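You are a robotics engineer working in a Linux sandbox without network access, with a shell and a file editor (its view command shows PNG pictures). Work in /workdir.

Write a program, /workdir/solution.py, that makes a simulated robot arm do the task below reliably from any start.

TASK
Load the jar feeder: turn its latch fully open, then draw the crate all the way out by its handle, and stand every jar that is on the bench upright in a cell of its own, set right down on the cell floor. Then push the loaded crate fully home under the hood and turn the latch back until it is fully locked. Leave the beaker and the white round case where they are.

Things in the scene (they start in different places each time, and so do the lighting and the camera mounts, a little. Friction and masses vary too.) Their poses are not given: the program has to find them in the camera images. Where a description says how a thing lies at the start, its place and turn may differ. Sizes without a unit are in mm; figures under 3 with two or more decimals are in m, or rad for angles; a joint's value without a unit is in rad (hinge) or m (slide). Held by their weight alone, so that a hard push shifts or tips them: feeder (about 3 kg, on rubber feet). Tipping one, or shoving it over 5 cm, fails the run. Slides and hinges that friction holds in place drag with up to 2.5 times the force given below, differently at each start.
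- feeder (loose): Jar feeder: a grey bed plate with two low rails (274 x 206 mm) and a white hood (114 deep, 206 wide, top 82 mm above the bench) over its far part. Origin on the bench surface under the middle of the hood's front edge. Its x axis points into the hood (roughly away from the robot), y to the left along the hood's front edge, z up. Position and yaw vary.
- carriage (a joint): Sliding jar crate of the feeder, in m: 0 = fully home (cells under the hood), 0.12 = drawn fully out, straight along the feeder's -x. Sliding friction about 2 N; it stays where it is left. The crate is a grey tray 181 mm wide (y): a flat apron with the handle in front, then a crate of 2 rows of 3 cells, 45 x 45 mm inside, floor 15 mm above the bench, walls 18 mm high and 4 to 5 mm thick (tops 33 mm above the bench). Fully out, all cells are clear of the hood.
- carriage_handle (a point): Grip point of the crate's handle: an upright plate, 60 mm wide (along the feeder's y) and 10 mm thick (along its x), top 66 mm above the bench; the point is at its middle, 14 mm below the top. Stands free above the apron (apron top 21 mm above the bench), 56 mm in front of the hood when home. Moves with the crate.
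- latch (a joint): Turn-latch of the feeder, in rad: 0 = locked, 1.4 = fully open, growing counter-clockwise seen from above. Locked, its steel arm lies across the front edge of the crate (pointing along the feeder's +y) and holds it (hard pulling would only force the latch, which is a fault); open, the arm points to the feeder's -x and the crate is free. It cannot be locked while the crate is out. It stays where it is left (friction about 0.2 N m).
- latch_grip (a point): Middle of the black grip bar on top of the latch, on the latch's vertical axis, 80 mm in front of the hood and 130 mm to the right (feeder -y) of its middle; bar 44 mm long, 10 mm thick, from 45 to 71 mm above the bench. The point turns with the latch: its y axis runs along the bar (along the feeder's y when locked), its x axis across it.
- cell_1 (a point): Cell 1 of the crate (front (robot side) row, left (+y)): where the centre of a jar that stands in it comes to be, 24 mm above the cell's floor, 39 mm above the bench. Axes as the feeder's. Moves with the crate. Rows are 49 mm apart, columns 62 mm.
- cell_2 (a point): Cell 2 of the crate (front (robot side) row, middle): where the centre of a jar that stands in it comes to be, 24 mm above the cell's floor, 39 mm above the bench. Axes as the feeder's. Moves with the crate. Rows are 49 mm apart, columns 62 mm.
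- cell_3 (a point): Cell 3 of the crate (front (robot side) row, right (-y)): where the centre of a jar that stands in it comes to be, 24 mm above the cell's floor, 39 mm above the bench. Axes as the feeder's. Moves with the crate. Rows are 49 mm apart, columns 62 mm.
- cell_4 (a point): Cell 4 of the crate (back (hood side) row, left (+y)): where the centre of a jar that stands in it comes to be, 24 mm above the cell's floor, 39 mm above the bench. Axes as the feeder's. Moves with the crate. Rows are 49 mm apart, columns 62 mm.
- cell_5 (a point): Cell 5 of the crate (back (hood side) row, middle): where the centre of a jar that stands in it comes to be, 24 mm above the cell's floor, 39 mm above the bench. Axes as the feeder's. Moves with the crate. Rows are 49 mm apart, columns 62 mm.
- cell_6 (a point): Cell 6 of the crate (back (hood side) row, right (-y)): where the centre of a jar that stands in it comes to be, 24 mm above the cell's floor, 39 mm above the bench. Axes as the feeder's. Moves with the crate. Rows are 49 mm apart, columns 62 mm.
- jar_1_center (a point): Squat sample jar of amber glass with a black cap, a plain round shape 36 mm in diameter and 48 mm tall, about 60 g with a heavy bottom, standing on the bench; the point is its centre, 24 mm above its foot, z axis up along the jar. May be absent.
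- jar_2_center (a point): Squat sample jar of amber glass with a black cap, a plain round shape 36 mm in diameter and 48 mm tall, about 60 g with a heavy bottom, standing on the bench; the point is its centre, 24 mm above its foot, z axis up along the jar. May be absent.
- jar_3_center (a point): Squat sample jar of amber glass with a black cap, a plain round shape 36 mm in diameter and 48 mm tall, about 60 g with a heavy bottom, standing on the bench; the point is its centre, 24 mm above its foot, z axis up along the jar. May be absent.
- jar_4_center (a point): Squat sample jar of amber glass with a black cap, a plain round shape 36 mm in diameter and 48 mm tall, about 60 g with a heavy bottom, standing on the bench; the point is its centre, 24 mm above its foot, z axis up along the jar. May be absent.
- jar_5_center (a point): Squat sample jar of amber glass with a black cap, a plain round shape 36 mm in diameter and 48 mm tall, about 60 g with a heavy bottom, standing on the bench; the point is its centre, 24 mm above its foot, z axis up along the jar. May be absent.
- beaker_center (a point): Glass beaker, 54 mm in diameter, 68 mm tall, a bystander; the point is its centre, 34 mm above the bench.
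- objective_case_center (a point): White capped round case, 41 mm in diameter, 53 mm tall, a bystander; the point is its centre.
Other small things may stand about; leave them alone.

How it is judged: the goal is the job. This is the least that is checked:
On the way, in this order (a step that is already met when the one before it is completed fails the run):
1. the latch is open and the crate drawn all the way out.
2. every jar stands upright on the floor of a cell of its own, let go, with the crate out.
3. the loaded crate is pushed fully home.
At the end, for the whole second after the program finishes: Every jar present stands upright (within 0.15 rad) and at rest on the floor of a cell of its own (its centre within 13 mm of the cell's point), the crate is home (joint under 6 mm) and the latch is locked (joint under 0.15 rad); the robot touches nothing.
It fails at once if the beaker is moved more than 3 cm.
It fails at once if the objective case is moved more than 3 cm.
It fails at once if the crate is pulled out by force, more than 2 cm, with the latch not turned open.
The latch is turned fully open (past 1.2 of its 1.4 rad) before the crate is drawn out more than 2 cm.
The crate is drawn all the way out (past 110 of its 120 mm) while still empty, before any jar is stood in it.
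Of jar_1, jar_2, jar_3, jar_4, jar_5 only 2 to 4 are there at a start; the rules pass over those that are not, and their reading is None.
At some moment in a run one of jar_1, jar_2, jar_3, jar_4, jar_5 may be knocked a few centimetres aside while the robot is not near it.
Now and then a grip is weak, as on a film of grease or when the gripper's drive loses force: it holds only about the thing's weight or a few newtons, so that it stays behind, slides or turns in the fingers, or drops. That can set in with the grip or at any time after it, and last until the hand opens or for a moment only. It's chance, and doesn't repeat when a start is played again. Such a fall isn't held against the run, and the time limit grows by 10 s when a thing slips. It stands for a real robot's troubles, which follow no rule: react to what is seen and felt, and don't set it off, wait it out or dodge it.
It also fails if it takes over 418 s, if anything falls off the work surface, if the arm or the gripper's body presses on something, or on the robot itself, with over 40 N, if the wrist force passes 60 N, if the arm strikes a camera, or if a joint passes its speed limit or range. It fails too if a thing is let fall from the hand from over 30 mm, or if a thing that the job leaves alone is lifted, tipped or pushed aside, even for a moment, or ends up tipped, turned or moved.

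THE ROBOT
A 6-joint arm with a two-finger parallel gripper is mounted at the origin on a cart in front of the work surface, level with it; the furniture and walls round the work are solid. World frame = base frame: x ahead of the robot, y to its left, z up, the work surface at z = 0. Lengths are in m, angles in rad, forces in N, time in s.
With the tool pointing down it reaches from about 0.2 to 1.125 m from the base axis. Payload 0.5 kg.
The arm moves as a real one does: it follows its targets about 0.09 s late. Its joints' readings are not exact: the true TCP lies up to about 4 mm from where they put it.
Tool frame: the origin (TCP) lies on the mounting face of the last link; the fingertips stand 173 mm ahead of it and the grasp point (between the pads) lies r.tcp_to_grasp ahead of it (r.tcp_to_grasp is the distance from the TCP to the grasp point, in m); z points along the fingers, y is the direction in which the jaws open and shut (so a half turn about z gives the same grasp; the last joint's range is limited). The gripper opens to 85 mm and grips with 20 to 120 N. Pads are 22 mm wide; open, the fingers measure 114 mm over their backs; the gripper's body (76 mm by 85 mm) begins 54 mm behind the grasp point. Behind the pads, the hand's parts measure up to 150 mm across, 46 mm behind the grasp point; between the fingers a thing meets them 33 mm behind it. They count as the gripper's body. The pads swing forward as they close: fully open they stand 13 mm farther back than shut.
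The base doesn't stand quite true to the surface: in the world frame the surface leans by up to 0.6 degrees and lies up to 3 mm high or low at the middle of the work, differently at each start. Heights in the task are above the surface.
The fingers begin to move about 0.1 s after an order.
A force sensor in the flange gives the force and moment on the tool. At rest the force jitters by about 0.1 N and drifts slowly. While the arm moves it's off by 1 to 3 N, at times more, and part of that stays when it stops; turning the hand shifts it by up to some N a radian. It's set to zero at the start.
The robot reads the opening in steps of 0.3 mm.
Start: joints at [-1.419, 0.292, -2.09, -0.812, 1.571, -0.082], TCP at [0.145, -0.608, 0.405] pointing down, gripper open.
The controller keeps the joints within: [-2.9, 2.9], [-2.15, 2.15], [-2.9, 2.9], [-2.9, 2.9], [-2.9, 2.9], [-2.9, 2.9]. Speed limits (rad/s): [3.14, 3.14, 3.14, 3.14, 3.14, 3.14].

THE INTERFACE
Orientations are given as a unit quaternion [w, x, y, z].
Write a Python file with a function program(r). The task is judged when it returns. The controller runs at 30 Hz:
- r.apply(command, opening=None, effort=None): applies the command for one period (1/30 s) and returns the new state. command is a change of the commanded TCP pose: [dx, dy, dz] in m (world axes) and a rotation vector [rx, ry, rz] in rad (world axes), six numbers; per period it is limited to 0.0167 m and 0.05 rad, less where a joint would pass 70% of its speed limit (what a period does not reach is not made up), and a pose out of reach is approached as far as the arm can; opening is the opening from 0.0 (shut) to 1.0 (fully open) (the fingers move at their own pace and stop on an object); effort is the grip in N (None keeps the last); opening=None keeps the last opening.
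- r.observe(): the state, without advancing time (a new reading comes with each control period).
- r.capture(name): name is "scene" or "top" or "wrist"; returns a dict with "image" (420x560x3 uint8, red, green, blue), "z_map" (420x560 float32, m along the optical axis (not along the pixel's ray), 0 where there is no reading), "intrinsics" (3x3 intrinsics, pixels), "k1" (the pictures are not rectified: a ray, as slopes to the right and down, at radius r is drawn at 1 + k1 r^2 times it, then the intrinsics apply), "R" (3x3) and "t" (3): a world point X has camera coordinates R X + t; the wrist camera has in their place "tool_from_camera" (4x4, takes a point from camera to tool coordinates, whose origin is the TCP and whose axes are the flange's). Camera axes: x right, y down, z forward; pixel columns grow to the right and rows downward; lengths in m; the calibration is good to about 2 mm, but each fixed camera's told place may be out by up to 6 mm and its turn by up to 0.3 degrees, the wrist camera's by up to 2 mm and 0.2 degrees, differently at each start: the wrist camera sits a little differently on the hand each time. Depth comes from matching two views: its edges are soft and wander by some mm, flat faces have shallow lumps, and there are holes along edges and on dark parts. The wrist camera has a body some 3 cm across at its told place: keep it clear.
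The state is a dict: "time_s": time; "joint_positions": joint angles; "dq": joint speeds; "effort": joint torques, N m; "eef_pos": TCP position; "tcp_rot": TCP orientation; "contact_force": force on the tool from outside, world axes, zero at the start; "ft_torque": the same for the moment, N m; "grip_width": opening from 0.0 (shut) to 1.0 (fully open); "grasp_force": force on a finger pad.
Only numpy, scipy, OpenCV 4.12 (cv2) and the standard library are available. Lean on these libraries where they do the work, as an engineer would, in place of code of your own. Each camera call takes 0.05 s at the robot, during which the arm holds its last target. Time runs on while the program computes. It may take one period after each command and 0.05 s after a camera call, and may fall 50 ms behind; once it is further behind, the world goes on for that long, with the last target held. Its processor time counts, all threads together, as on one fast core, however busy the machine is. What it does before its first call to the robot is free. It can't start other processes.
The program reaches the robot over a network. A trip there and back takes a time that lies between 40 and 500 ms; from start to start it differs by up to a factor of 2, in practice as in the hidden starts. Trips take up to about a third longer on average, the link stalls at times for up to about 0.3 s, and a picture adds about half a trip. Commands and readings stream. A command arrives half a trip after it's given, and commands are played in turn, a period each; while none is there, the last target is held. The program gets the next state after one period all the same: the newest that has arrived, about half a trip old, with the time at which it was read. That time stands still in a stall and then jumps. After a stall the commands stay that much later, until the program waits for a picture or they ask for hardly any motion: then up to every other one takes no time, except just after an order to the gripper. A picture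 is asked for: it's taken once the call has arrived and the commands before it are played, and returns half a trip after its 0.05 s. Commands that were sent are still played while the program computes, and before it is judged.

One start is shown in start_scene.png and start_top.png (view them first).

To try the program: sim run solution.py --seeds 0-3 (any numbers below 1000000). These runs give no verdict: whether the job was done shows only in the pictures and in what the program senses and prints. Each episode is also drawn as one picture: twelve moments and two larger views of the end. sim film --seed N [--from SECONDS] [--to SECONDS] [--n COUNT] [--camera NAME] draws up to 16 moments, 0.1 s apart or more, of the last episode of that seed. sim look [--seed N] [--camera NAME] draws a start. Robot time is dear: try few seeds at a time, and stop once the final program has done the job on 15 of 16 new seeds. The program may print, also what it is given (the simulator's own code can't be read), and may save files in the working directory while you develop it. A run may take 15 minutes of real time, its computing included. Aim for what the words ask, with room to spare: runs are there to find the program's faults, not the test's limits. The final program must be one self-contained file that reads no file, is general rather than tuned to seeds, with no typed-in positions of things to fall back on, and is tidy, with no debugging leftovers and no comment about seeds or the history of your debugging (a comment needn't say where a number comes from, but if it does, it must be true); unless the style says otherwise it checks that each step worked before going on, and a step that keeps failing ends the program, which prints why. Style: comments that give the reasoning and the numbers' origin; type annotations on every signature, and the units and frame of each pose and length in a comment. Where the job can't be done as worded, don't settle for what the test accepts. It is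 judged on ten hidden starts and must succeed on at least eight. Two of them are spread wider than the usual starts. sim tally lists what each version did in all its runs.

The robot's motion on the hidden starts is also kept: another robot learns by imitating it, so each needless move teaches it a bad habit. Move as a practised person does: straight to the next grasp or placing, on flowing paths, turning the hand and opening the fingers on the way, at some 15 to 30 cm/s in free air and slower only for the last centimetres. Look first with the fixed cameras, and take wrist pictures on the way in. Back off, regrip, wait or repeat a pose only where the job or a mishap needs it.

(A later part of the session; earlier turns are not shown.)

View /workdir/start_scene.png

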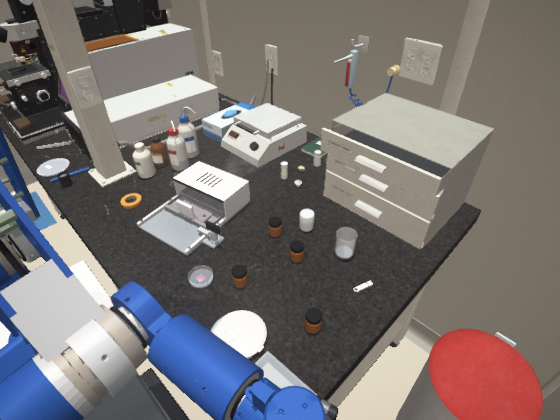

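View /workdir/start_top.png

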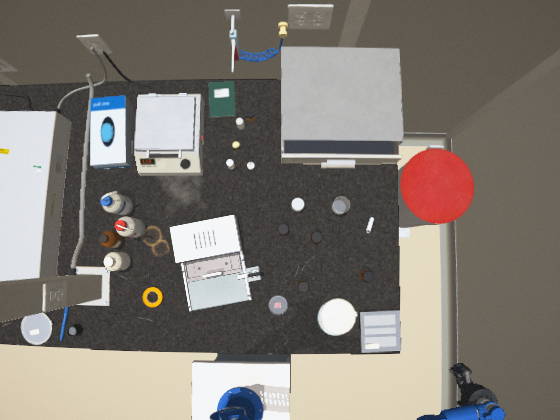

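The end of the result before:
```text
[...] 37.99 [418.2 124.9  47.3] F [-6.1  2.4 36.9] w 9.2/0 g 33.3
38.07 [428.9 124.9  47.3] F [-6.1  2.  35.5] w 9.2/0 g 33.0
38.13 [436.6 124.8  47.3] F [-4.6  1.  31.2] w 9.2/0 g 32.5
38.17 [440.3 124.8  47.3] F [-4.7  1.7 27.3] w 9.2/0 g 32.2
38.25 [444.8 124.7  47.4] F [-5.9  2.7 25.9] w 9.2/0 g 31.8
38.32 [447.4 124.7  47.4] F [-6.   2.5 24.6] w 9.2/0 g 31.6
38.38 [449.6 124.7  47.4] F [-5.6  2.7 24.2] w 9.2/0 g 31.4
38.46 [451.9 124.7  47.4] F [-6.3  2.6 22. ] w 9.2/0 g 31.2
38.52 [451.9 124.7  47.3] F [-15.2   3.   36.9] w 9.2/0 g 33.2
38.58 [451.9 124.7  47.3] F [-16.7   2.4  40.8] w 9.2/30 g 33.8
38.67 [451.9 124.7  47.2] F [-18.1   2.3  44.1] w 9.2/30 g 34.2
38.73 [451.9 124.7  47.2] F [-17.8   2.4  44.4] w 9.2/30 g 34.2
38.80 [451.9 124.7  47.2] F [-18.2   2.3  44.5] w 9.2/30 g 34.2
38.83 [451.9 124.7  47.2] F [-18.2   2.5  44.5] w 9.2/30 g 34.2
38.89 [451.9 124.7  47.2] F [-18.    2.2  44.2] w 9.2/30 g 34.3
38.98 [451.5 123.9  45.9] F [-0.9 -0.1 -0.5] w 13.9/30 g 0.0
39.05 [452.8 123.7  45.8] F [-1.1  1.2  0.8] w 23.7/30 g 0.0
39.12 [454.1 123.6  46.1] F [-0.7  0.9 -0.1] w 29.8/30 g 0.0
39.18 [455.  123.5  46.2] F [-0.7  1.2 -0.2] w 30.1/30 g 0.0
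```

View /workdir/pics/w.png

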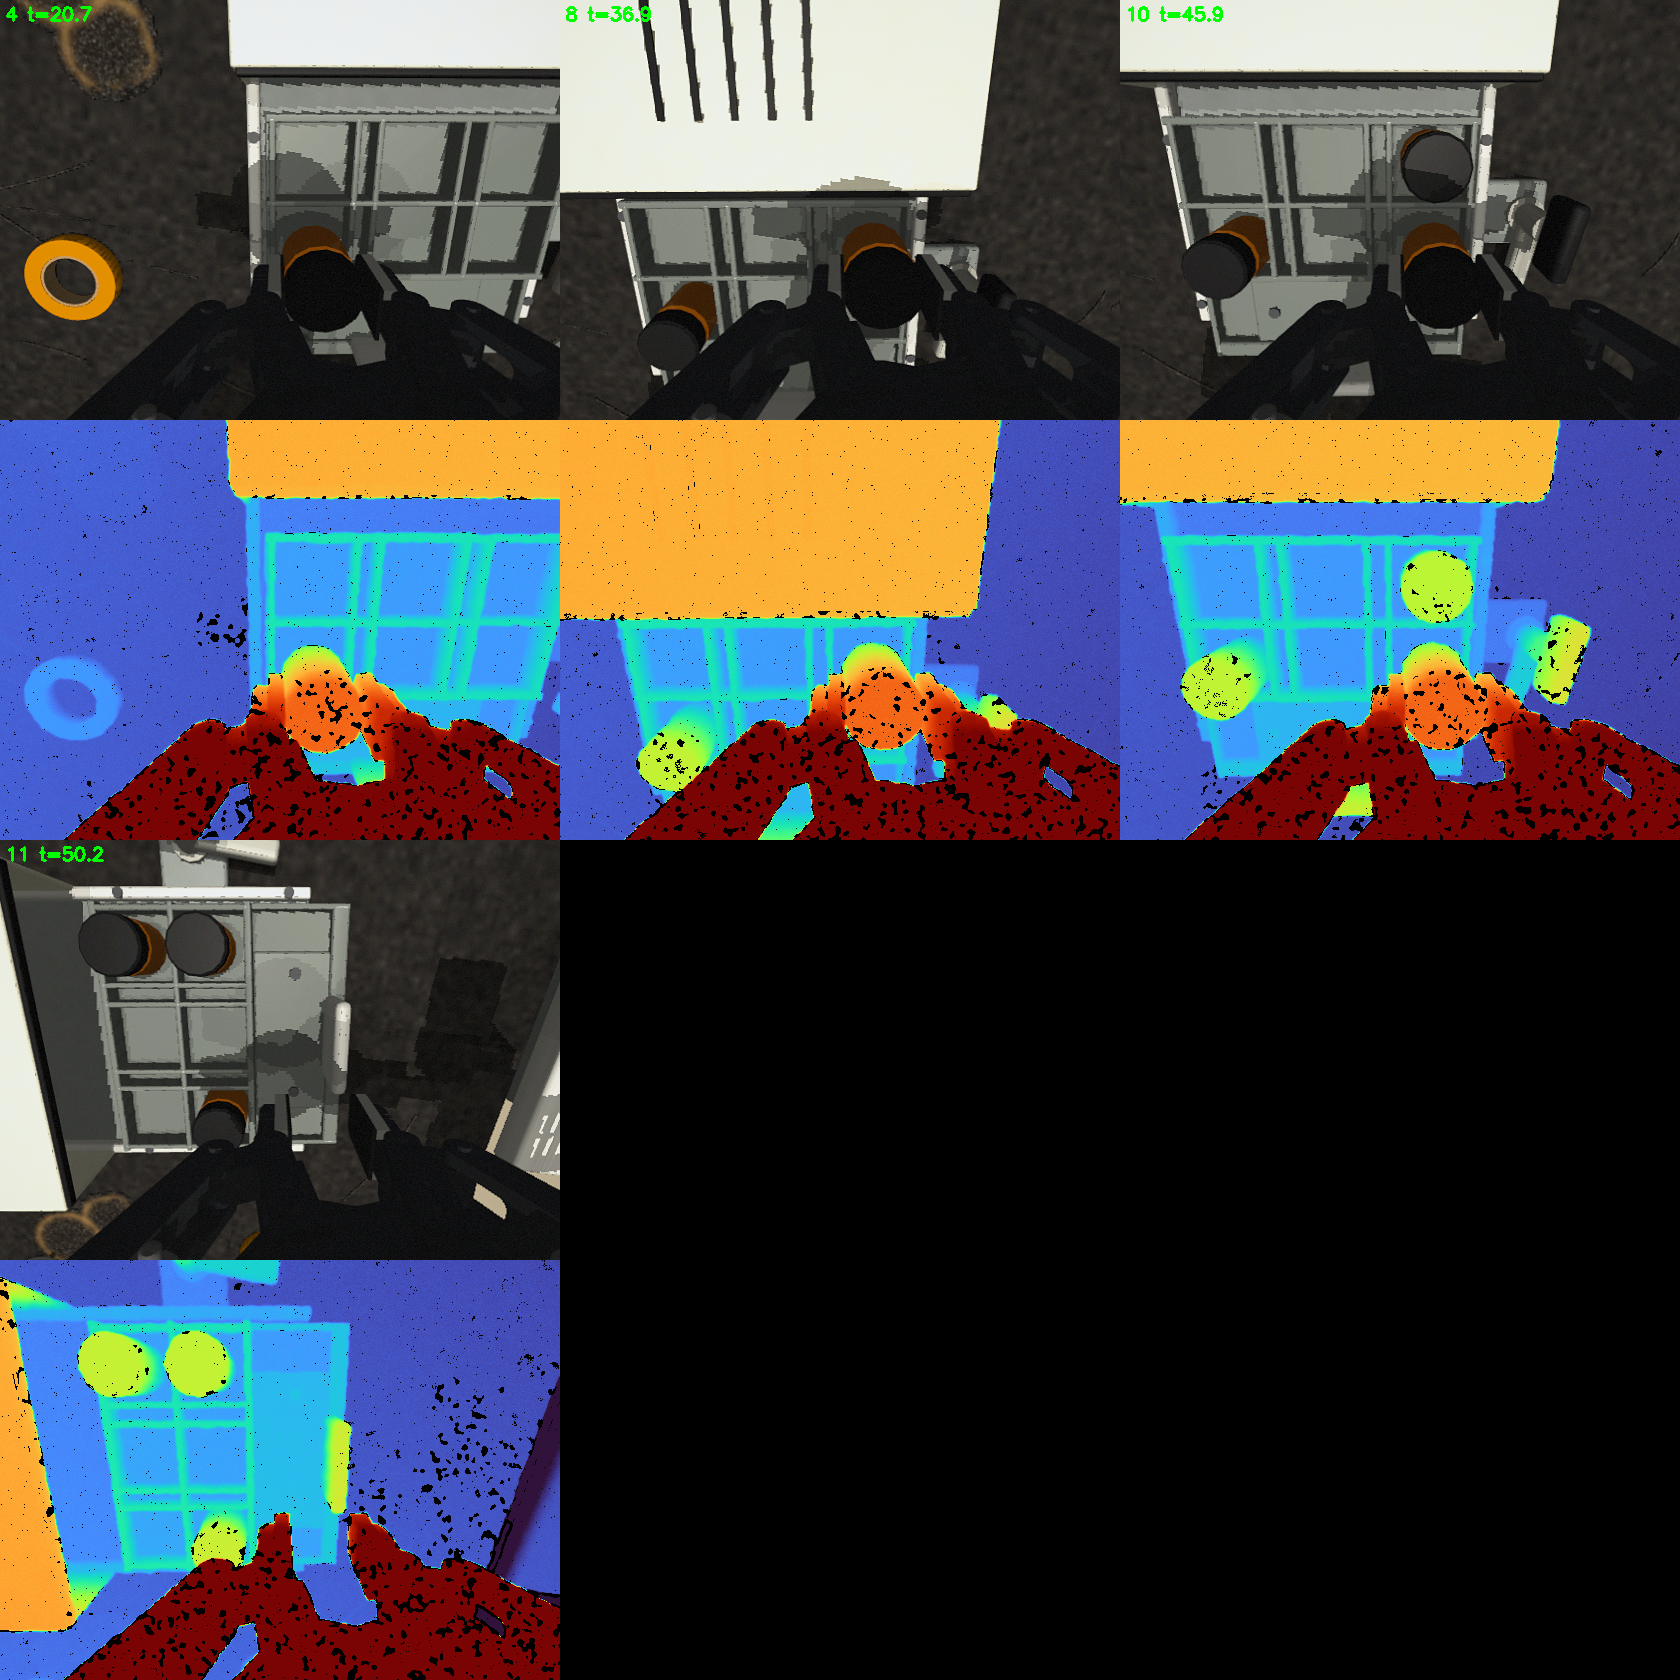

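```bash
cd /workdir; cat > dev/pk.py <<'E'
import sys,pickle,numpy as np
for f in sys.argv[1:]:
    d=pickle.load(open(f'data/run{f}.pkl','rb')); L=d['log']; I=[p[3] for p in d['pics']]+[len(L)]; out=[]
    for a,b in zip(I,I[1:]):
        if b>a:
            F=np.array([s['contact_force'] for s,_,_ in L[a:b]]); n=np.linalg.norm(F-F[0],axis=1); g=[s['grasp_force'] for s,_,_ in L[a:b]]; w=[s['grip_width'] for s,_,_ in L[a:b]]
            weak=sum(0.3<x<8 for x in g)>4
            out.append('%.0f%s'%(n.max(),'W' if weak else ''))
    print(f,' '.join(out))
E
python3 dev/pk.py 6 7 8 9 13 14; python3 dev/rel.py data/run8.pkl 1 56 4 3;  python3 dev/tr.py data/run7.pkl 26.8 28.9 3
```

```text
6 4 19 18 3 11 11 11 5 12 11 17 31 9
7 4 19 21 12 12 3W 3W 5 14 5 20 42 8
8 3 14 15 4 12 4 21 48 16
9 2 12 22W 5 11 5 15 4 13 41 13
13 3 27 25 6 10 4 14 3 9 5 12 20 11
14 3 30 19 4 12 3 3 12 11 4W 14 13 9
12.23 [452.3 125.1  44.3] F [-2.1  2.   4.9] w 9.5/0 g 28.7
12.34 [452.2 125.1  44.3] F [-0.3  2.3  3. ] w 9.5/0 g 28.4
12.43 [451.4 125.1  44.3] F [ 5.8  5.9 -5.2] w 9.5/0 g 27.3
12.54 [443.4 125.1  44.3] F [ 6.6  9.6 -4.5] w 9.5/0 g 27.6
12.62 [434.1 125.2  44.3] F [ 6.   9.3 -2.4] w 9.5/0 g 27.9
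12.70 [422.1 125.3  44.3] F [ 6.4  9.4 -3.8] w 9.5/0 g 27.7
12.82 [404.5 125.4  44.4] F [ 5.9  9.6 -6.3] w 9.5/0 g 27.2
12.94 [386.3 125.6  44.4] F [ 6.6  9.4 -8.5] w 9.5/0 g 27.0
13.03 [374.3 125.7  44.4] F [ 6.9  7.4 -9.4] w 9.5/0 g 27.0
13.12 [360.2 125.8  44.4] F [ 6.6  8.9 -9. ] w 9.5/0 g 27.0
13.24 [347.1 125.9  44.3] F [ 5.1  8.3 -7.6] w 9.5/0 g 27.1
13.34 [340.5 126.   44.3] F [ 4.9  8.8 -7.2] w 9.5/0 g 27.1
13.43 [337.1 126.   44.3] F [ 4.5  8.4 -7.4] w 9.5/0 g 27.0
13.53 [333.4 126.1  44.3] F [ 5.4  7.4 -7.7] w 9.5/0 g 27.0
13.64 [331.7 125.7  44.3] F [  8.7   4.7 -10.1] w 9.5/0 g 26.8
13.73 [331.7 125.7  44.3] F [  9.    5.1 -10.5] w 9.5/0 g 26.9
13.84 [331.7 125.7  44.3] F [  8.9   5.1 -10.6] w 9.5/30 g 27.0
13.90 [331.7 125.7  44.3] F [  9.    5.3 -10.7] w 9.5/30 g 27.0
14.04 [331.7 125.7  44.3] F [  9.    5.1 -10.5] w 9.5/30 g 27.0
14.14 [329.9 125.   44.3] F [-0.6  0.9 -0.6] w 15.3/30 g 0.0
26.85 [ 645.6 -281.    26.1] [ 0.3 -0.4  1.6] yaw 0.151 F [-2.1  1.2  0.3] Mz 0.03 w 46.5/0 g 0.0
26.95 [ 645.6 -281.    26.4] [ 0.4 -0.4  1.9] yaw 0.151 F [-1.6 -0.   1.8] Mz 0.02 w 35.1/0 g 21.5
27.05 [ 645.6 -281.    26.3] [ 0.3 -0.4  1.4] yaw 0.151 F [-1.9  0.5  1.1] Mz 0.03 w 35.1/0 g 21.7
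27.15 [ 645.6 -281.    26.3] [ 0.3 -0.4 -1. ] yaw 0.151 F [-2.1  0.8  1.5] Mz 0.03 w 35.1/0 g 21.7
27.25 [ 645.5 -281.    26.2] [ 0.3 -0.4 -8.1] yaw 0.151 F [-2.1  1.  -0. ] Mz 0.02 w 35.7/0 g 5.4
27.33 [ 645.5 -281.    26.2] [  0.3  -0.4 -20.5] yaw 0.151 F [-2.4  0.8  0. ] Mz 0.03 w 35.7/0 g 4.7
27.43 [ 645.5 -280.9   25.8] [  0.2  -0.4 -37.1] yaw 0.151 F [-2.5  0.4  0.4] Mz 0.02 w 35.7/0 g 4.7
27.55 [ 644.5 -280.4   30. ] [ -0.7   0.1 -50.5] yaw 0.151 F [-2.1  0.3 -1.8] Mz 0.02 w 35.7/0 g 4.0
27.66 [ 644.4 -280.4   45.4] [ -0.3  -0.9 -51.9] yaw 0.151 F [-1.9 -0.  -2.1] Mz 0.03 w 35.4/0 g 2.3
27.75 [ 643.8 -280.1   62.2] [  1.8  -5.7 -49. ] yaw 0.151 F [-3.2  0.5  0.1] Mz 0.03 w 23.7/0 g 0.0
27.84 [ 642.7 -279.5   78.5] [  3.2 -10.  -38.1] yaw 0.151 F [-2.   0.5 -0.4] Mz 0.03 w 8.9/0 g 0.0
27.95 [ 641.4 -278.8   97. ] [  1.8  -9.1 -19.4] yaw 0.151 F [-1.9 -0.8 -1.7] Mz 0.02 w 0.0/0 g 0.0
28.05 [ 640.4 -277.3  112.9] [ 0.3 -6.1 -2.7] yaw 0.148 F [-2.8  1.5  1.4] Mz 0.03 w 0.0/0 g 0.0
28.16 [ 639.9 -274.4  119.4] [-1.2 -0.6  5.5] yaw 0.147 F [-2.9  0.8  0.1] Mz 0.04 w 0.0/0 g 0.0
28.23 [ 639.5 -273.2  119.3] [-2.6  3.6  7.2] yaw 0.148 F [-2.6  1.  -0.2] Mz 0.02 w 0.0/48 g 0.0
28.35 [ 639.5 -272.9  119.2] [-3.3  5.7  8.3] yaw 0.148 F [-1.9  0.7 -0.2] Mz 0.03 w 0.0/48 g 0.0
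28.43 [ 639.6 -273.   119. ] [-3.4  6.2  8.5] yaw 0.149 F [-2.2  0.8  0.5] Mz 0.03 w 0.0/48 g 0.0
28.53 [ 640.5 -273.5  115.9] [-2.4  5.7  5.4] yaw 0.153 F [-3.1  0.7  0.2] Mz 0.03 w 9.5/48 g 0.0
```

```bash
cd /workdir; python3 - <<'E'
import sys; sys.path.insert(0,'dev'); from ed import Ed
e=Ed()
e.rep("from collections import deque\n","from collections import deque\nfrom contextlib import suppress\n")
e.between("HANDLE_GRIP =","MAX_PLACING_PITCH","""LIGHT_GRIP = 20.0  # the least there is: ample for a 60 g jar, and for the crate's 5 N drag
PUSH_GAP = 0.016  # loosely round the handle, so that one pad pushes
OVERTRAVEL = 0.005  # past an end stop: the arm was measured to give 3 mm to the crate's drag alone
""")
e.rep("JAR_GRIP","LIGHT_GRIP")
e.between("    def slide_crate(","    def unlatch(",'''    def straddle_handle(self) -> None:
        """From over the handle: lower the open fingers either side of its upper 22 mm."""
        handle = self.sight_handle()
        self.arm.reach(np.r_[handle[:2], self.view.bench(handle) + HANDLE.level - 0.022,
                             handle[2] - np.pi / 2, 0.0], 0.008)

    def run_along_rails(self, way: float, speed: float) -> float:
        """Move the hand `way` (m) along the feeder's x at `speed` (m/s), and on into the end stop.

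        Returns how far it really went (m)."""
        arm, start, force = self.arm, self.arm.pose, self.arm.state["contact_force"]
        along = spin(self.feeder[2])[:, 0]
        ahead = np.sign(way) * np.r_[along, self.view.plane[:2] @ along, 0, 0]  # with the bench's lean
        end = start + ahead * (abs(way) + OVERTRAVEL)
        # 25 N is five times the worst drag, and about what would shift the 3 kg feeder.
        arm.move([(end - ahead * min(0.015, abs(way)), speed), (end, SLOW)], 0.4,
                 lambda: np.linalg.norm((arm.state["contact_force"] - force)[:2]) > 25)
        arm.arrive()
        DEBUG and print("  rails", way, (arm.measured() - start)[:2] @ along, arm.state["contact_force"] - force, arm.gap())
        return float((arm.measured() - start)[:2] @ along)

''')
e.between("    def draw_crate(","    def lock(",'''    def draw_crate(self) -> None:
        """Draw the crate all the way out, from over its handle."""
        for _ in range(TRIES):
            self.straddle_handle()
            if self.arm.close(LIGHT_GRIP, PLATE_THICKNESS):
                # At a modest speed: the arm dips in proportion, and the grip passes that on.
                self.slide -= self.run_along_rails(self.slide - TRAVEL, 0.12)
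            # With the pads still shut on the handle, the crate has come as far as the hand.
            drawn = self.arm.holds(PLATE_THICKNESS) and self.slide > TRAVEL - 0.004
            self.arm.release(PLATE_GAP)
            if drawn:
                return
            print("the crate did not come all the way out")
            self.hover_handle(0.0, 0.0)
        raise Failure("the crate will not come out")

    def push_crate(self) -> None:
        """Push the crate home, from over its handle; ends over the latch, where that is seen."""
        for _ in range(TRIES):
            self.straddle_handle()
            # No grip is needed to push, and one would let the arm's dip bear down on the rails.
            self.arm.step(self.arm.pose, PUSH_GAP, LATCH_GRIP)
            self.run_along_rails(self.slide + (PUSH_GAP - PLATE_THICKNESS) / 2, 0.15)
            self.arm.release(PLATE_GAP)
            self.hover_latch(LATCH_OPEN)
            self.sight_handle()
            if self.slide < 0.003:
                return
            print(f"the crate stopped {self.slide * 1000:.0f} mm from home")
            self.hover_handle(0.0, 0.0)
        raise Failure("the crate will not go home")

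''')
# obstacles
e.rep('''        self.clutter = top.obstacles()  # world points (m) for the hand to keep clear of
''','''        # World points (m) of the things that stay put: all but the jars, the crate and the latch.
        points = top.obstacles()
        moving = (np.abs(local(self.feeder, points) - [-0.1, -0.03]) < [0.09, 0.135]).all(axis=1)
        for centre in self.waiting:
            moving |= (apart(points, centre) < 0.03) & (points[:, 2] < centre[2] + 0.035)
        self.clutter = points[~moving]
''')
e.rep('''        self.clutter = self.clutter[(apart(self.clutter, expected) > 0.028) | (self.clutter[:, 2] > 0.06)]
''','')
e.rep("self.feeder[2], self.clutter) for centre in self.waiting]","self.feeder[2], known) for centre in self.waiting]")
e.rep("        plans = [","        known = self.obstacles()\n        plans = [")
e.rep("np.r_[self.clutter, self.view.obstacles()]","np.r_[self.obstacles(), self.view.obstacles()]")
e.rep("roomiest(options, self.clutter)","roomiest(options, self.obstacles())")
e.rep('''    def accounted_for(''','''    def obstacles(self) -> Array:
        """World points (m) for the hand to keep clear of, whether or not the camera sees them."""
        def raised(xy: Array, level: float) -> Array:
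            """World points (m) at a height over the bench."""
            return np.c_[xy, self.view.bench(xy) + level]

        ring = np.array([spin(a)[:, 0] for a in np.linspace(0, 2 * np.pi, 36, endpoint=False)])
        handle = [compose(self.feeder, HANDLE_X - self.slide + x, y)[:2]
                  for x in (-0.005, 0.005) for y in np.linspace(-0.03, 0.03, 21)]
        return np.vstack(
            [self.clutter, raised(np.array(handle), HANDLE.level),
             raised(compose(self.feeder, *LATCH_XY)[:2] + BAR.half[1] * ring, BAR.level)]
            + [raised(centre[:2] + JAR_RADIUS * ring, JAR_LENGTH) for centre in self.waiting]
            + [raised(self.cell(n)[:2] + JAR_RADIUS * ring, CELL_FLOOR + JAR_LENGTH) for n in self.filled])

    def accounted_for(''')
e.rep('''            self.sight_crate()  # a jar lost here may have dropped right into a cell
''','''            with suppress(Failure):  # from a grasp's heading the hood may be out of the picture
                self.sight_crate()  # a jar lost here may have dropped right into a cell
''')
e.between("        # A jar set right down has its cap","    def next_cell(",'''        # A jar set right down covers the middle of its cell with a level black cap at this height.
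        level, view = CELL_FLOOR + JAR_LENGTH, self.view
        amber = np.uint8(view.amber())
        for number in CELLS:
            over, glass = (view.overhead(picture, self.cell(number), (0.008, 0.008), level)
                           for picture in (view.height - level, amber))
            over = over[np.isfinite(over)]
            if len(over) < 50:
                continue  # out of the picture
            low, high = np.percentile(over, [10, 90])
            if -0.0025 < low and high < 0.0025 and glass.mean() < 0.3:
                self.filled.add(number)
                DEBUG and print("   cell", number, round(low * 1e3, 1), round(high * 1e3, 1), "offset", (local(self.cell(number), self.view.match(CAP._replace(level=level), self.cell(number), 0.008)) * 1000).round(1))
            elif np.median(over) < -0.005:  # seen into; if hidden, it stays as it was believed
                self.filled.discard(number)

''')
e.between("        if jar.tilt() < 0.15:\n            choices","    @staticmethod",'''        if jar.tilt() < 0.15:
            return roomiest([(np.r_[jar.centre, heading, 0.0], 0.002 * abs(heading - yaw))
                             for heading in self.headings(jar.centre, yaw, 0.15)], obstacles)
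        # The jaws must be square to the jar's lean. Best, half the lean is met by pitching the
        # hand now and half on setting down; where room is short, less now or nearer the cap.
        towards, options = np.arctan2(jar.axis[1], jar.axis[0]), []
        for heading in self.headings(jar.centre, towards, np.pi):
            lean = jar.tilt() * np.sign(np.cos(heading - towards))
            for share, raised in product((0.5, 0.25, 0.0), (0.0, 0.008)):
                pitch = np.clip(lean * share, -0.8, 0.8)
                if abs(lean - pitch) < 2.4:
                    # Across the jar's axis the tips must pass it, for the pads to hold the widest part.
                    pose = backed_off(np.r_[jar.centre + raised * jar.axis, heading, pitch],
                                      -0.007 * abs(np.sin(lean - pitch)))
                    options.append((pose, 0.001 * abs(heading - yaw) + 0.012 * (0.5 - share) + 0.3 * raised))
        return roomiest(options, obstacles)

''')
e.rep("from typing import","from itertools import product\nfrom typing import")
e.rep("np.arctan2(where[1], where[0]) + 0.0) < 2.0]","np.arctan2(where[1], where[0])) < 2.0]")
e.rep("goal[2] - 0.0005), SLOW)]","goal[2] - 0.0003), SLOW)]")
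e.rep("then go 0.5 mm past the floor","then go just past the floor")
e.rep('''        return arm.holds(2 * JAR_RADIUS) and arm.measured()[2] < goal[2] + 0.004
''','''        resting = arm.measured()[2]
        if not arm.holds(2 * JAR_RADIUS) or resting > goal[2] + 0.004:
            return False
        arm.move([(at_z(arm.pose, resting), SLOW)], 0.1)  # ease off, or it skips when let go
        return True
''')
e.save()
E
cat > dev/drop.py <<'E'

# test harness: open the fingers for a moment at a chosen distance from the goal of the first carry
_travel=Arm.travel; _step=Arm.step; _st=dict(n=0,goal=None,k=None)
def _tr(self,goal,over,gap=None,stop=lambda:False):
    if gap is None and _st['n']<len(DROPS) and abs(goal[4])<.1 and abs(self.pose[4])<.1:
        _st['goal']=goal; _st['d']=DROPS[_st['n']]; _st['n']+=1
    out=_travel(self,goal,over,gap,stop); _st['goal']=None; return out
def _sp(self,pose,gap=None,grip=None):
    if _st['goal'] is not None and _st['d'] is not None and apart(pose,_st['goal'])<_st['d'] and pose[2]>.1:
        _st['goal']=None; _st['k']=0; gap=.040; print('  INJECT drop at',pose.round(3))
    elif _st['k'] is not None:
        _st['k']+=1
        if _st['k']==6: gap=0.0; _st['k']=None
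    _step(self,pose,gap,grip)
Arm.travel=_tr; Arm.step=_sp
E
cat > dev/rund.sh <<'E'
cd /workdir; (cat solution.py; echo "DROPS=$2"; cat dev/drop.py dev/wrap.py) > dev/t.py; sim run dev/t.py --seeds $1 > dev/last.txt 2>&1
awk '/^seed [0-9]+:/{s=$2; sub(":","",s)} /LOG/{system("mv "$2" data/run"s".pkl")}' dev/last.txt
E
bash dev/rund.sh 8 "[.2,None,.05]"; grep -v "hood \[" dev/last.txt
```

```text
seed 8: ran (78.82 s, 0.93 s of it while the program computed)
  peaks (forces smoothed over 0.04 s; joint_speed as a share of its limit): {'wrist_N': 15.52, 'joint_speed': 0.53}
  printed:
    2 jars to load
      look t=4.1 [-0.7 -1.1  1.7 -0.8 -2.6]
      look t=10.1 [ 0.7 -0.1  0.2  1.   0.1]
      latch 1.4022615432739258 [-0.07995548 -0.13015889]
      slide -0.00010906904935836792 -0.0007982669025659564 [ 0.5082978   0.12465144 -0.01118853]
      rails -0.12010906904935836 -0.12038032991378883 [ 12.58869775   1.40645372 -19.4169341 ] 0.009475409836065573
      look t=17.0 [-0.2  2.3 -0.2  2.3 -0.3]
      jar Jar(centre=array([ 0.52895918, -0.20970544,  0.02521988]), axis=array([0., 0., 1.])) moved [-4.   0.  -0.7] grasp [ 0.529 -0.21   0.025 -0.011  0.   ] 0.022914923553947263
      INJECT drop at [ 0.509 -0.126  0.123 -0.011  0.   ]
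    a jar slipped from the fingers
      look t=22.2 [-0.1 -0.  -0.6  0.3  0.2]
      jar Jar(centre=array([ 0.53443016, -0.0362586 ,  0.0193658 ]), axis=array([ 0.49862206,  0.86676893, -0.00936309])) moved [44.2 17.  -4.6] grasp [ 0.533 -0.039  0.016  1.049  0.79 ] 0.0
    no room for the fingers round a jar
      look t=24.3 [ 0.3 -1.3 -0.4 -1.9 -0. ]
      jar Jar(centre=array([ 0.53318158, -0.03560356,  0.01937623]), axis=array([4.94447805e-01, 8.69207090e-01, 6.35188333e-04])) moved [-1.2  0.7  0. ] grasp [ 0.531 -0.039  0.016  1.054  0.785] 0.0
    no room for the fingers round a jar
      look t=25.6 [ 1.7 -0.4 -0.3  0.9 -0. ]
      jar Jar(centre=array([ 0.53293212, -0.03710091,  0.01916794]), axis=array([ 4.88544883e-01,  8.72538758e-01, -1.11081459e-04])) moved [-0.2 -1.5 -0.2] grasp [ 0.533 -0.037  0.012  1.06   0.   ] 0.0060046482199963835
      look t=30.3 [ 0.3 -0.9  0.2 -1.  -0.2]
      held [-0.5 -0.  -6.7] [ 1.     0.007 -0.   ] 0.0003338840856722536
      set down [-0.2  0.2 -0.2  0.1 -0.2] -0.29999999999999993 5.401737046819201 22.838720977306366
      look t=34.6 [-0.5  0.8 -1.4  1.   2.3]
    looking for a jar with the wrist camera
    looking for a jar with the scene camera
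      look t=36.4 [ 0.8 -0.8  0.5 -0.8 -1.7]
      jar Jar(centre=array([ 0.5247199 , -0.21230345,  0.01838942]), axis=array([0.48433954, 0.87485894, 0.00608597])) moved [  2.4   8.  -13.4] grasp [ 0.523 -0.215  0.015  1.065  0.782] 0.030610527939803393
      look t=44.2 [-0.4 -0.6  0.6 -0.8  0.1]
      held [ 3.1 -0.2 -7.7] [ 0.715 -0.012 -0.7  ] 0.0002963046050479222
      set down [ 0.2 -0.4  0.7 -2.8 -3.3] -0.30000000000000165 5.208524114510213 23.549953931942582
      look t=49.2 [-0.8  0.1 -0.8 -0.6  1.1]
      jar Jar(centre=array([ 0.53095918, -0.21070544,  0.02687886]), axis=array([0., 0., 1.])) moved [ 2.  -1.   2.9] grasp [ 0.531 -0.211  0.027 -0.011  0.   ] 0.024385821670547505
      INJECT drop at [ 0.474  0.022  0.124 -0.011  0.   ]
    a jar slipped from the fingers
      look t=54.9 [-0.9  1.  -0.9  1.8  1.7]
      crate [-0.1  0.1] 0.0023
       cell 6 -0.1 1.0 offset [ 3.9 -0.5]
      look t=57.3 [ 0.  -0.3 -0.1 -0.6 -0.1]
      jar Jar(centre=array([ 0.47129251, -0.25070544,  0.02534971]), axis=array([0., 0., 1.])) moved [-3.  -1.  -0.8] grasp [ 0.471 -0.251  0.025 -0.009  0.   ] 0.050709530097245215
      look t=62.0 [ 0.8 -0.3  1.2 -1.  -2.9]
      held [-1.2 -0.1 -0.1] [-0.002 -0.001 -1.   ] 0.00031794094856293746
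      crate [0.2 0.9] 0.0004
       cell 6 0.0 1.1 offset [4.3 4.4]
      set down [ 1.3 -0.   0.9 -0.  -5.8] -0.30000000000000165 13.8861165317397 23.240385353565216
      look t=66.6 [-0.2 -0.2 -0.7 -0.1 -0.6]
      crate [ 0.8 -0.1] -0.0039
       cell 3 -0.3 0.8 offset [1.9 0.3]
       cell 6 -0.4 0.9 offset [4.3 4.3]
      slide 0.11884599182009697 -0.0012742157578468395 [ 0.50770874  0.1241923  -0.01234977]
      rails 0.12184599182009698 0.12226552694906051 [-7.9738597  -1.47799724 -4.43710946] 0.015885245901639342
      look t=72.4 [ 1.2 -0.4  1.  -0.4 -2.6]
      slide 0.0001612426191568428 -0.0008710233569145079 [ 0.50754826  0.12450923 -0.01234977]
      look t=77.2 [-0.6 -0.4 -0.9 -1.5  0.3]
      latch 0.020863275527954087 [-0.07964544 -0.13076817]
    done: the jars are loaded, the crate is home and the latch is locked
    LOG data/r_106738.pkl
seed 8 drawn, picture: /workdir/pics/film_26_8.png
1 run
```

```bash
cd /workdir; python3 dev/show.py data/run8.pkl 4 5 7 8 10 11 12 13; sim film --seed 8 --from 35 --to 50 --n 16
```

View /workdir/pics/w.png

```text
picture: /workdir/pics/part_0_8.png
```

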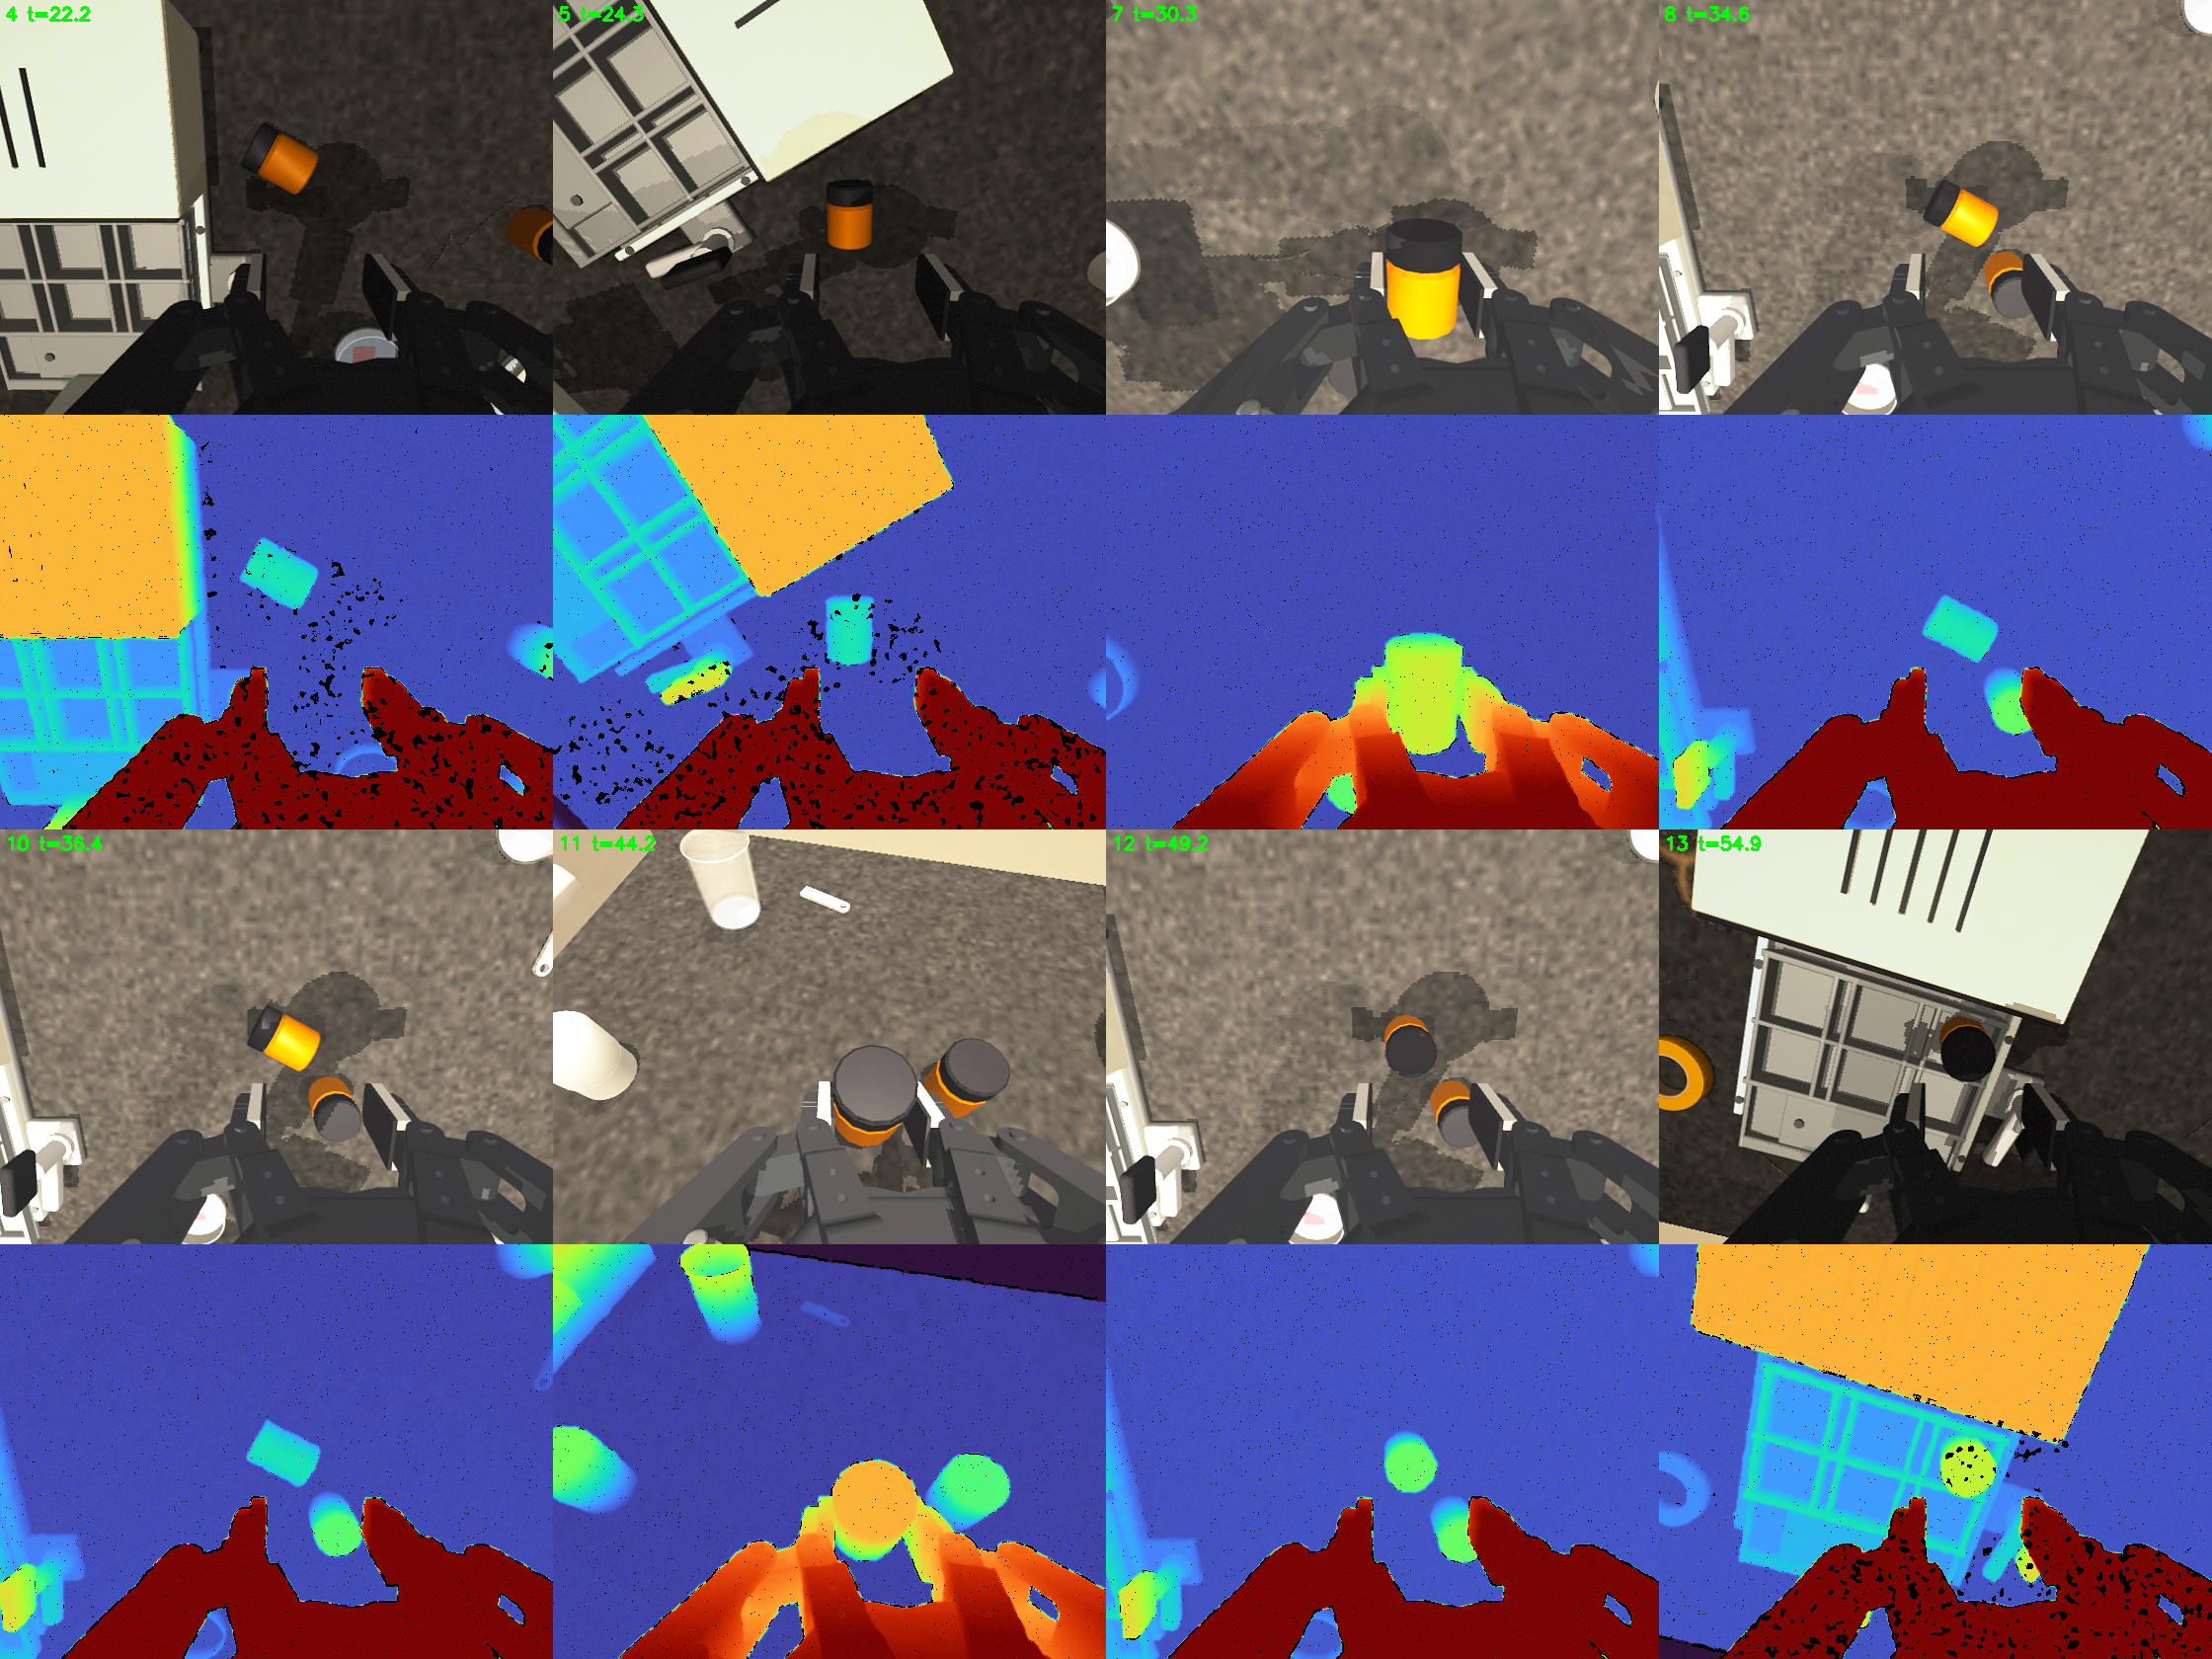

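```bash
cd /workdir; cp data/run8.pkl data/drop8.pkl; python3 - <<'E'
import sys; sys.path.insert(0,'dev'); from ed import Ed
e=Ed()
e.between('        points = self.points[::5, ::5][self.brightness','        design = np.c_','''        low = np.abs(self.points[::5, ::5, 2]) < 0.02
        if low.sum() < 200:
            raise Failure("the bench is not in the picture")
        # The cameras set their own exposure, so dark means dark among the things that low.
        shades = self.brightness[::5, ::5]
        points = self.points[::5, ::5][low & (shades < 1.5 * np.percentile(shades[low], 25) + 20)].astype(float)
''')
e.rep("np.median(shade[top]) < 165","np.median(shade[top]) < 190")
e.rep('''        return ((cv2.inRange(hsv, (6, 100, 35), (14, 255, 200)) > 0) & ~self.hand
                & (self.height > self.noise))''','''        # Brown in the shade, and on to yellow where it is overexposed.
        glass = cv2.inRange(hsv, (6, 100, 35), (16, 255, 255)) | cv2.inRange(hsv, (6, 140, 200), (32, 255, 255))
        return (glass > 0) & ~self.hand & (self.height > self.noise)''')
e.rep('''            if 0.008 < size < 0.030 and spot[2] < HOOD.level + JAR_LENGTH:''','''            top = np.percentile(points[:, 2], 90) - self.bench(spot)
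            if 0.008 < size < 0.030 and JAR_RADIUS < top < HOOD.level + JAR_LENGTH:''')
e.rep('''        cap = thin(self.points[near & self.smooth() & (self.brightness < 75) & ~self.amber()
                               & (self.height > 0.008)], 100)''','''        black = self.brightness < np.median(self.brightness[np.abs(self.height) < self.noise]) + 40
        cap = thin(self.points[near & black & self.smooth() & ~self.amber() & (self.height > 0.008)], 100)''')
e.save()
E
cat > dev/f.py <<'E'
from bias import *
import time
V=views('data/drop8.pkl')
for k,v in V.items():
    sp=v.amber_spots(); print(k,(v.plane*1e3).round(1),[s.round(3).tolist() for s in sp])
    if k in (4,5,6,8,10,12,13):
      for s in sp:
        t=time.time(); j=v.fallen_jar(s); t=time.time()-t
        if j is None: print('    none'); continue
        print('    ',j.centre.round(4),j.axis.round(2),'%.2f'%t)
        if k in(4,5):
            ob=v.obstacles(); o=ob[(j.outside(ob)>.005)&(j.outside(ob)<.025)]; print('     near',len(o),np.c_[(o-j.centre)*1e3,j.outside(o)*1e3][np.argsort(j.outside(o))][:14].round(0).tolist())
E
python3 dev/f.py; python3 dev/off.py | grep amber | head -8
```

```text
1 [-5.5  2.9  3.2] []
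2 [-7.4  3.3  3.4] []
3 [-3.   0.   2.8] [[0.544, -0.205, 0.022], [0.486, -0.243, 0.021]]
4 [-3.1  0.3  3.3] [[0.532, -0.044, 0.035], [0.478, -0.236, 0.022]]
     [ 0.534  -0.037   0.0194] [ 0.5   0.87 -0.  ] 0.10
     near 0 []
     [ 0.4711 -0.2509  0.0295] [0.01 0.01 1.  ] 0.15
     near 0 []
5 [-1.5  0.7  2.3] [[0.529, -0.041, 0.035]]
     [ 0.5333 -0.0355  0.0193] [0.5  0.87 0.01] 0.11
     near 0 []
6 [-1.4  0.6  2.3] [[0.529, -0.042, 0.035]]
     [ 0.5329 -0.0372  0.0193] [0.48 0.88 0.  ] 0.08
7 [-0.8 -0.2  1.8] []
8 [-0.3 -1.4  2.7] [[0.53, -0.217, 0.036], [0.487, -0.242, 0.023]]
     [ 0.53   -0.2099  0.0207] [0.48 0.87 0.  ] 0.09
    none
10 [-4.6  0.8  3.5] [[0.527, -0.216, 0.034], [0.484, -0.243, 0.022]]
     [ 0.5276 -0.2073  0.0188] [ 0.48  0.88 -0.  ] 0.08
    none
11 [-0.6  1.3  0.6] [[0.482, -0.234, 0.026]]
12 [-1.4 -2.3  3.2] [[0.546, -0.205, 0.024], [0.487, -0.243, 0.023]]
     [ 0.5304 -0.2109  0.0272] [-0.01 -0.    1.  ] 0.11
     [ 0.4721 -0.2512  0.0271] [-0.01 -0.02  1.  ] 0.13
13 [0.5 0.7 2.7] [[0.483, 0.073, 0.04]]
     [0.4697 0.0617 0.0427] [-0.02 -0.01  1.  ] 0.11
14 [-3.3  0.2  3. ] [[0.486, -0.246, 0.022]]
15 [-5.1  0.5  2.7] [[0.484, 0.077, 0.044], [0.433, 0.066, 0.061]]
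16 [-2.2  4.4  2.7] [[0.453, 0.068, 0.038], [0.401, 0.068, 0.037]]
17 [-5.6  0.7  3.5] []
18 [-2.7  2.4  3.5] [[0.521, 0.057, 0.025]]
      amber [(0.54, 0.41, 0.09), (0.43, -0.17, 0.03), (0.52, -0.29, 0.03), (0.4, -0.42, 0.03)] [(0.95, -0.03, 0.03), (0.8, 0.31, 0.07), (0.42, -0.39, 0.02)]
      amber [(0.8, 0.31, 0.06), (0.5, -0.22, 0.02), (0.53, -0.3, 0.02)] [(0.95, -0.02, 0.02), (0.79, 0.31, 0.06)]
      amber [(0.59, -0.13, 0.02), (0.63, -0.2, 0.02), (0.38, -0.38, 0.02)] [(0.96, -0.02, 0.02), (0.8, 0.31, 0.07), (0.41, -0.36, 0.02)]
      amber [(0.45, -0.38, 0.01), (0.39, -0.45, 0.02)] [(0.95, -0.03, 0.03), (0.8, 0.3, 0.07), (0.41, -0.43, 0.02)]
      amber [(0.56, -0.19, 0.03), (0.57, -0.3, 0.03), (0.39, -0.31, 0.03)] [(0.95, -0.03, 0.01), (0.8, 0.31, 0.06)]
      amber [(0.25, 1.04, 0.06), (0.45, -0.08, 0.02), (0.47, -0.3, 0.02)] [(0.95, -0.03, 0.02), (0.8, 0.31, 0.06)]
      amber [(0.24, 1.04, 0.06), (0.54, -0.16, 0.03), (0.64, -0.3, 0.03), (0.46, -0.35, 0.03), (0.48, -0.42, 0.03)] [(0.8, 0.31, 0.07)]
      amber [(0.54, 0.41, 0.08), (0.63, -0.29, 0.02), (0.49, -0.23, 0.02), (0.53, -0.33, 0.02)] [(0.95, -0.03, 0.03), (0.8, 0.31, 0.07)]
```

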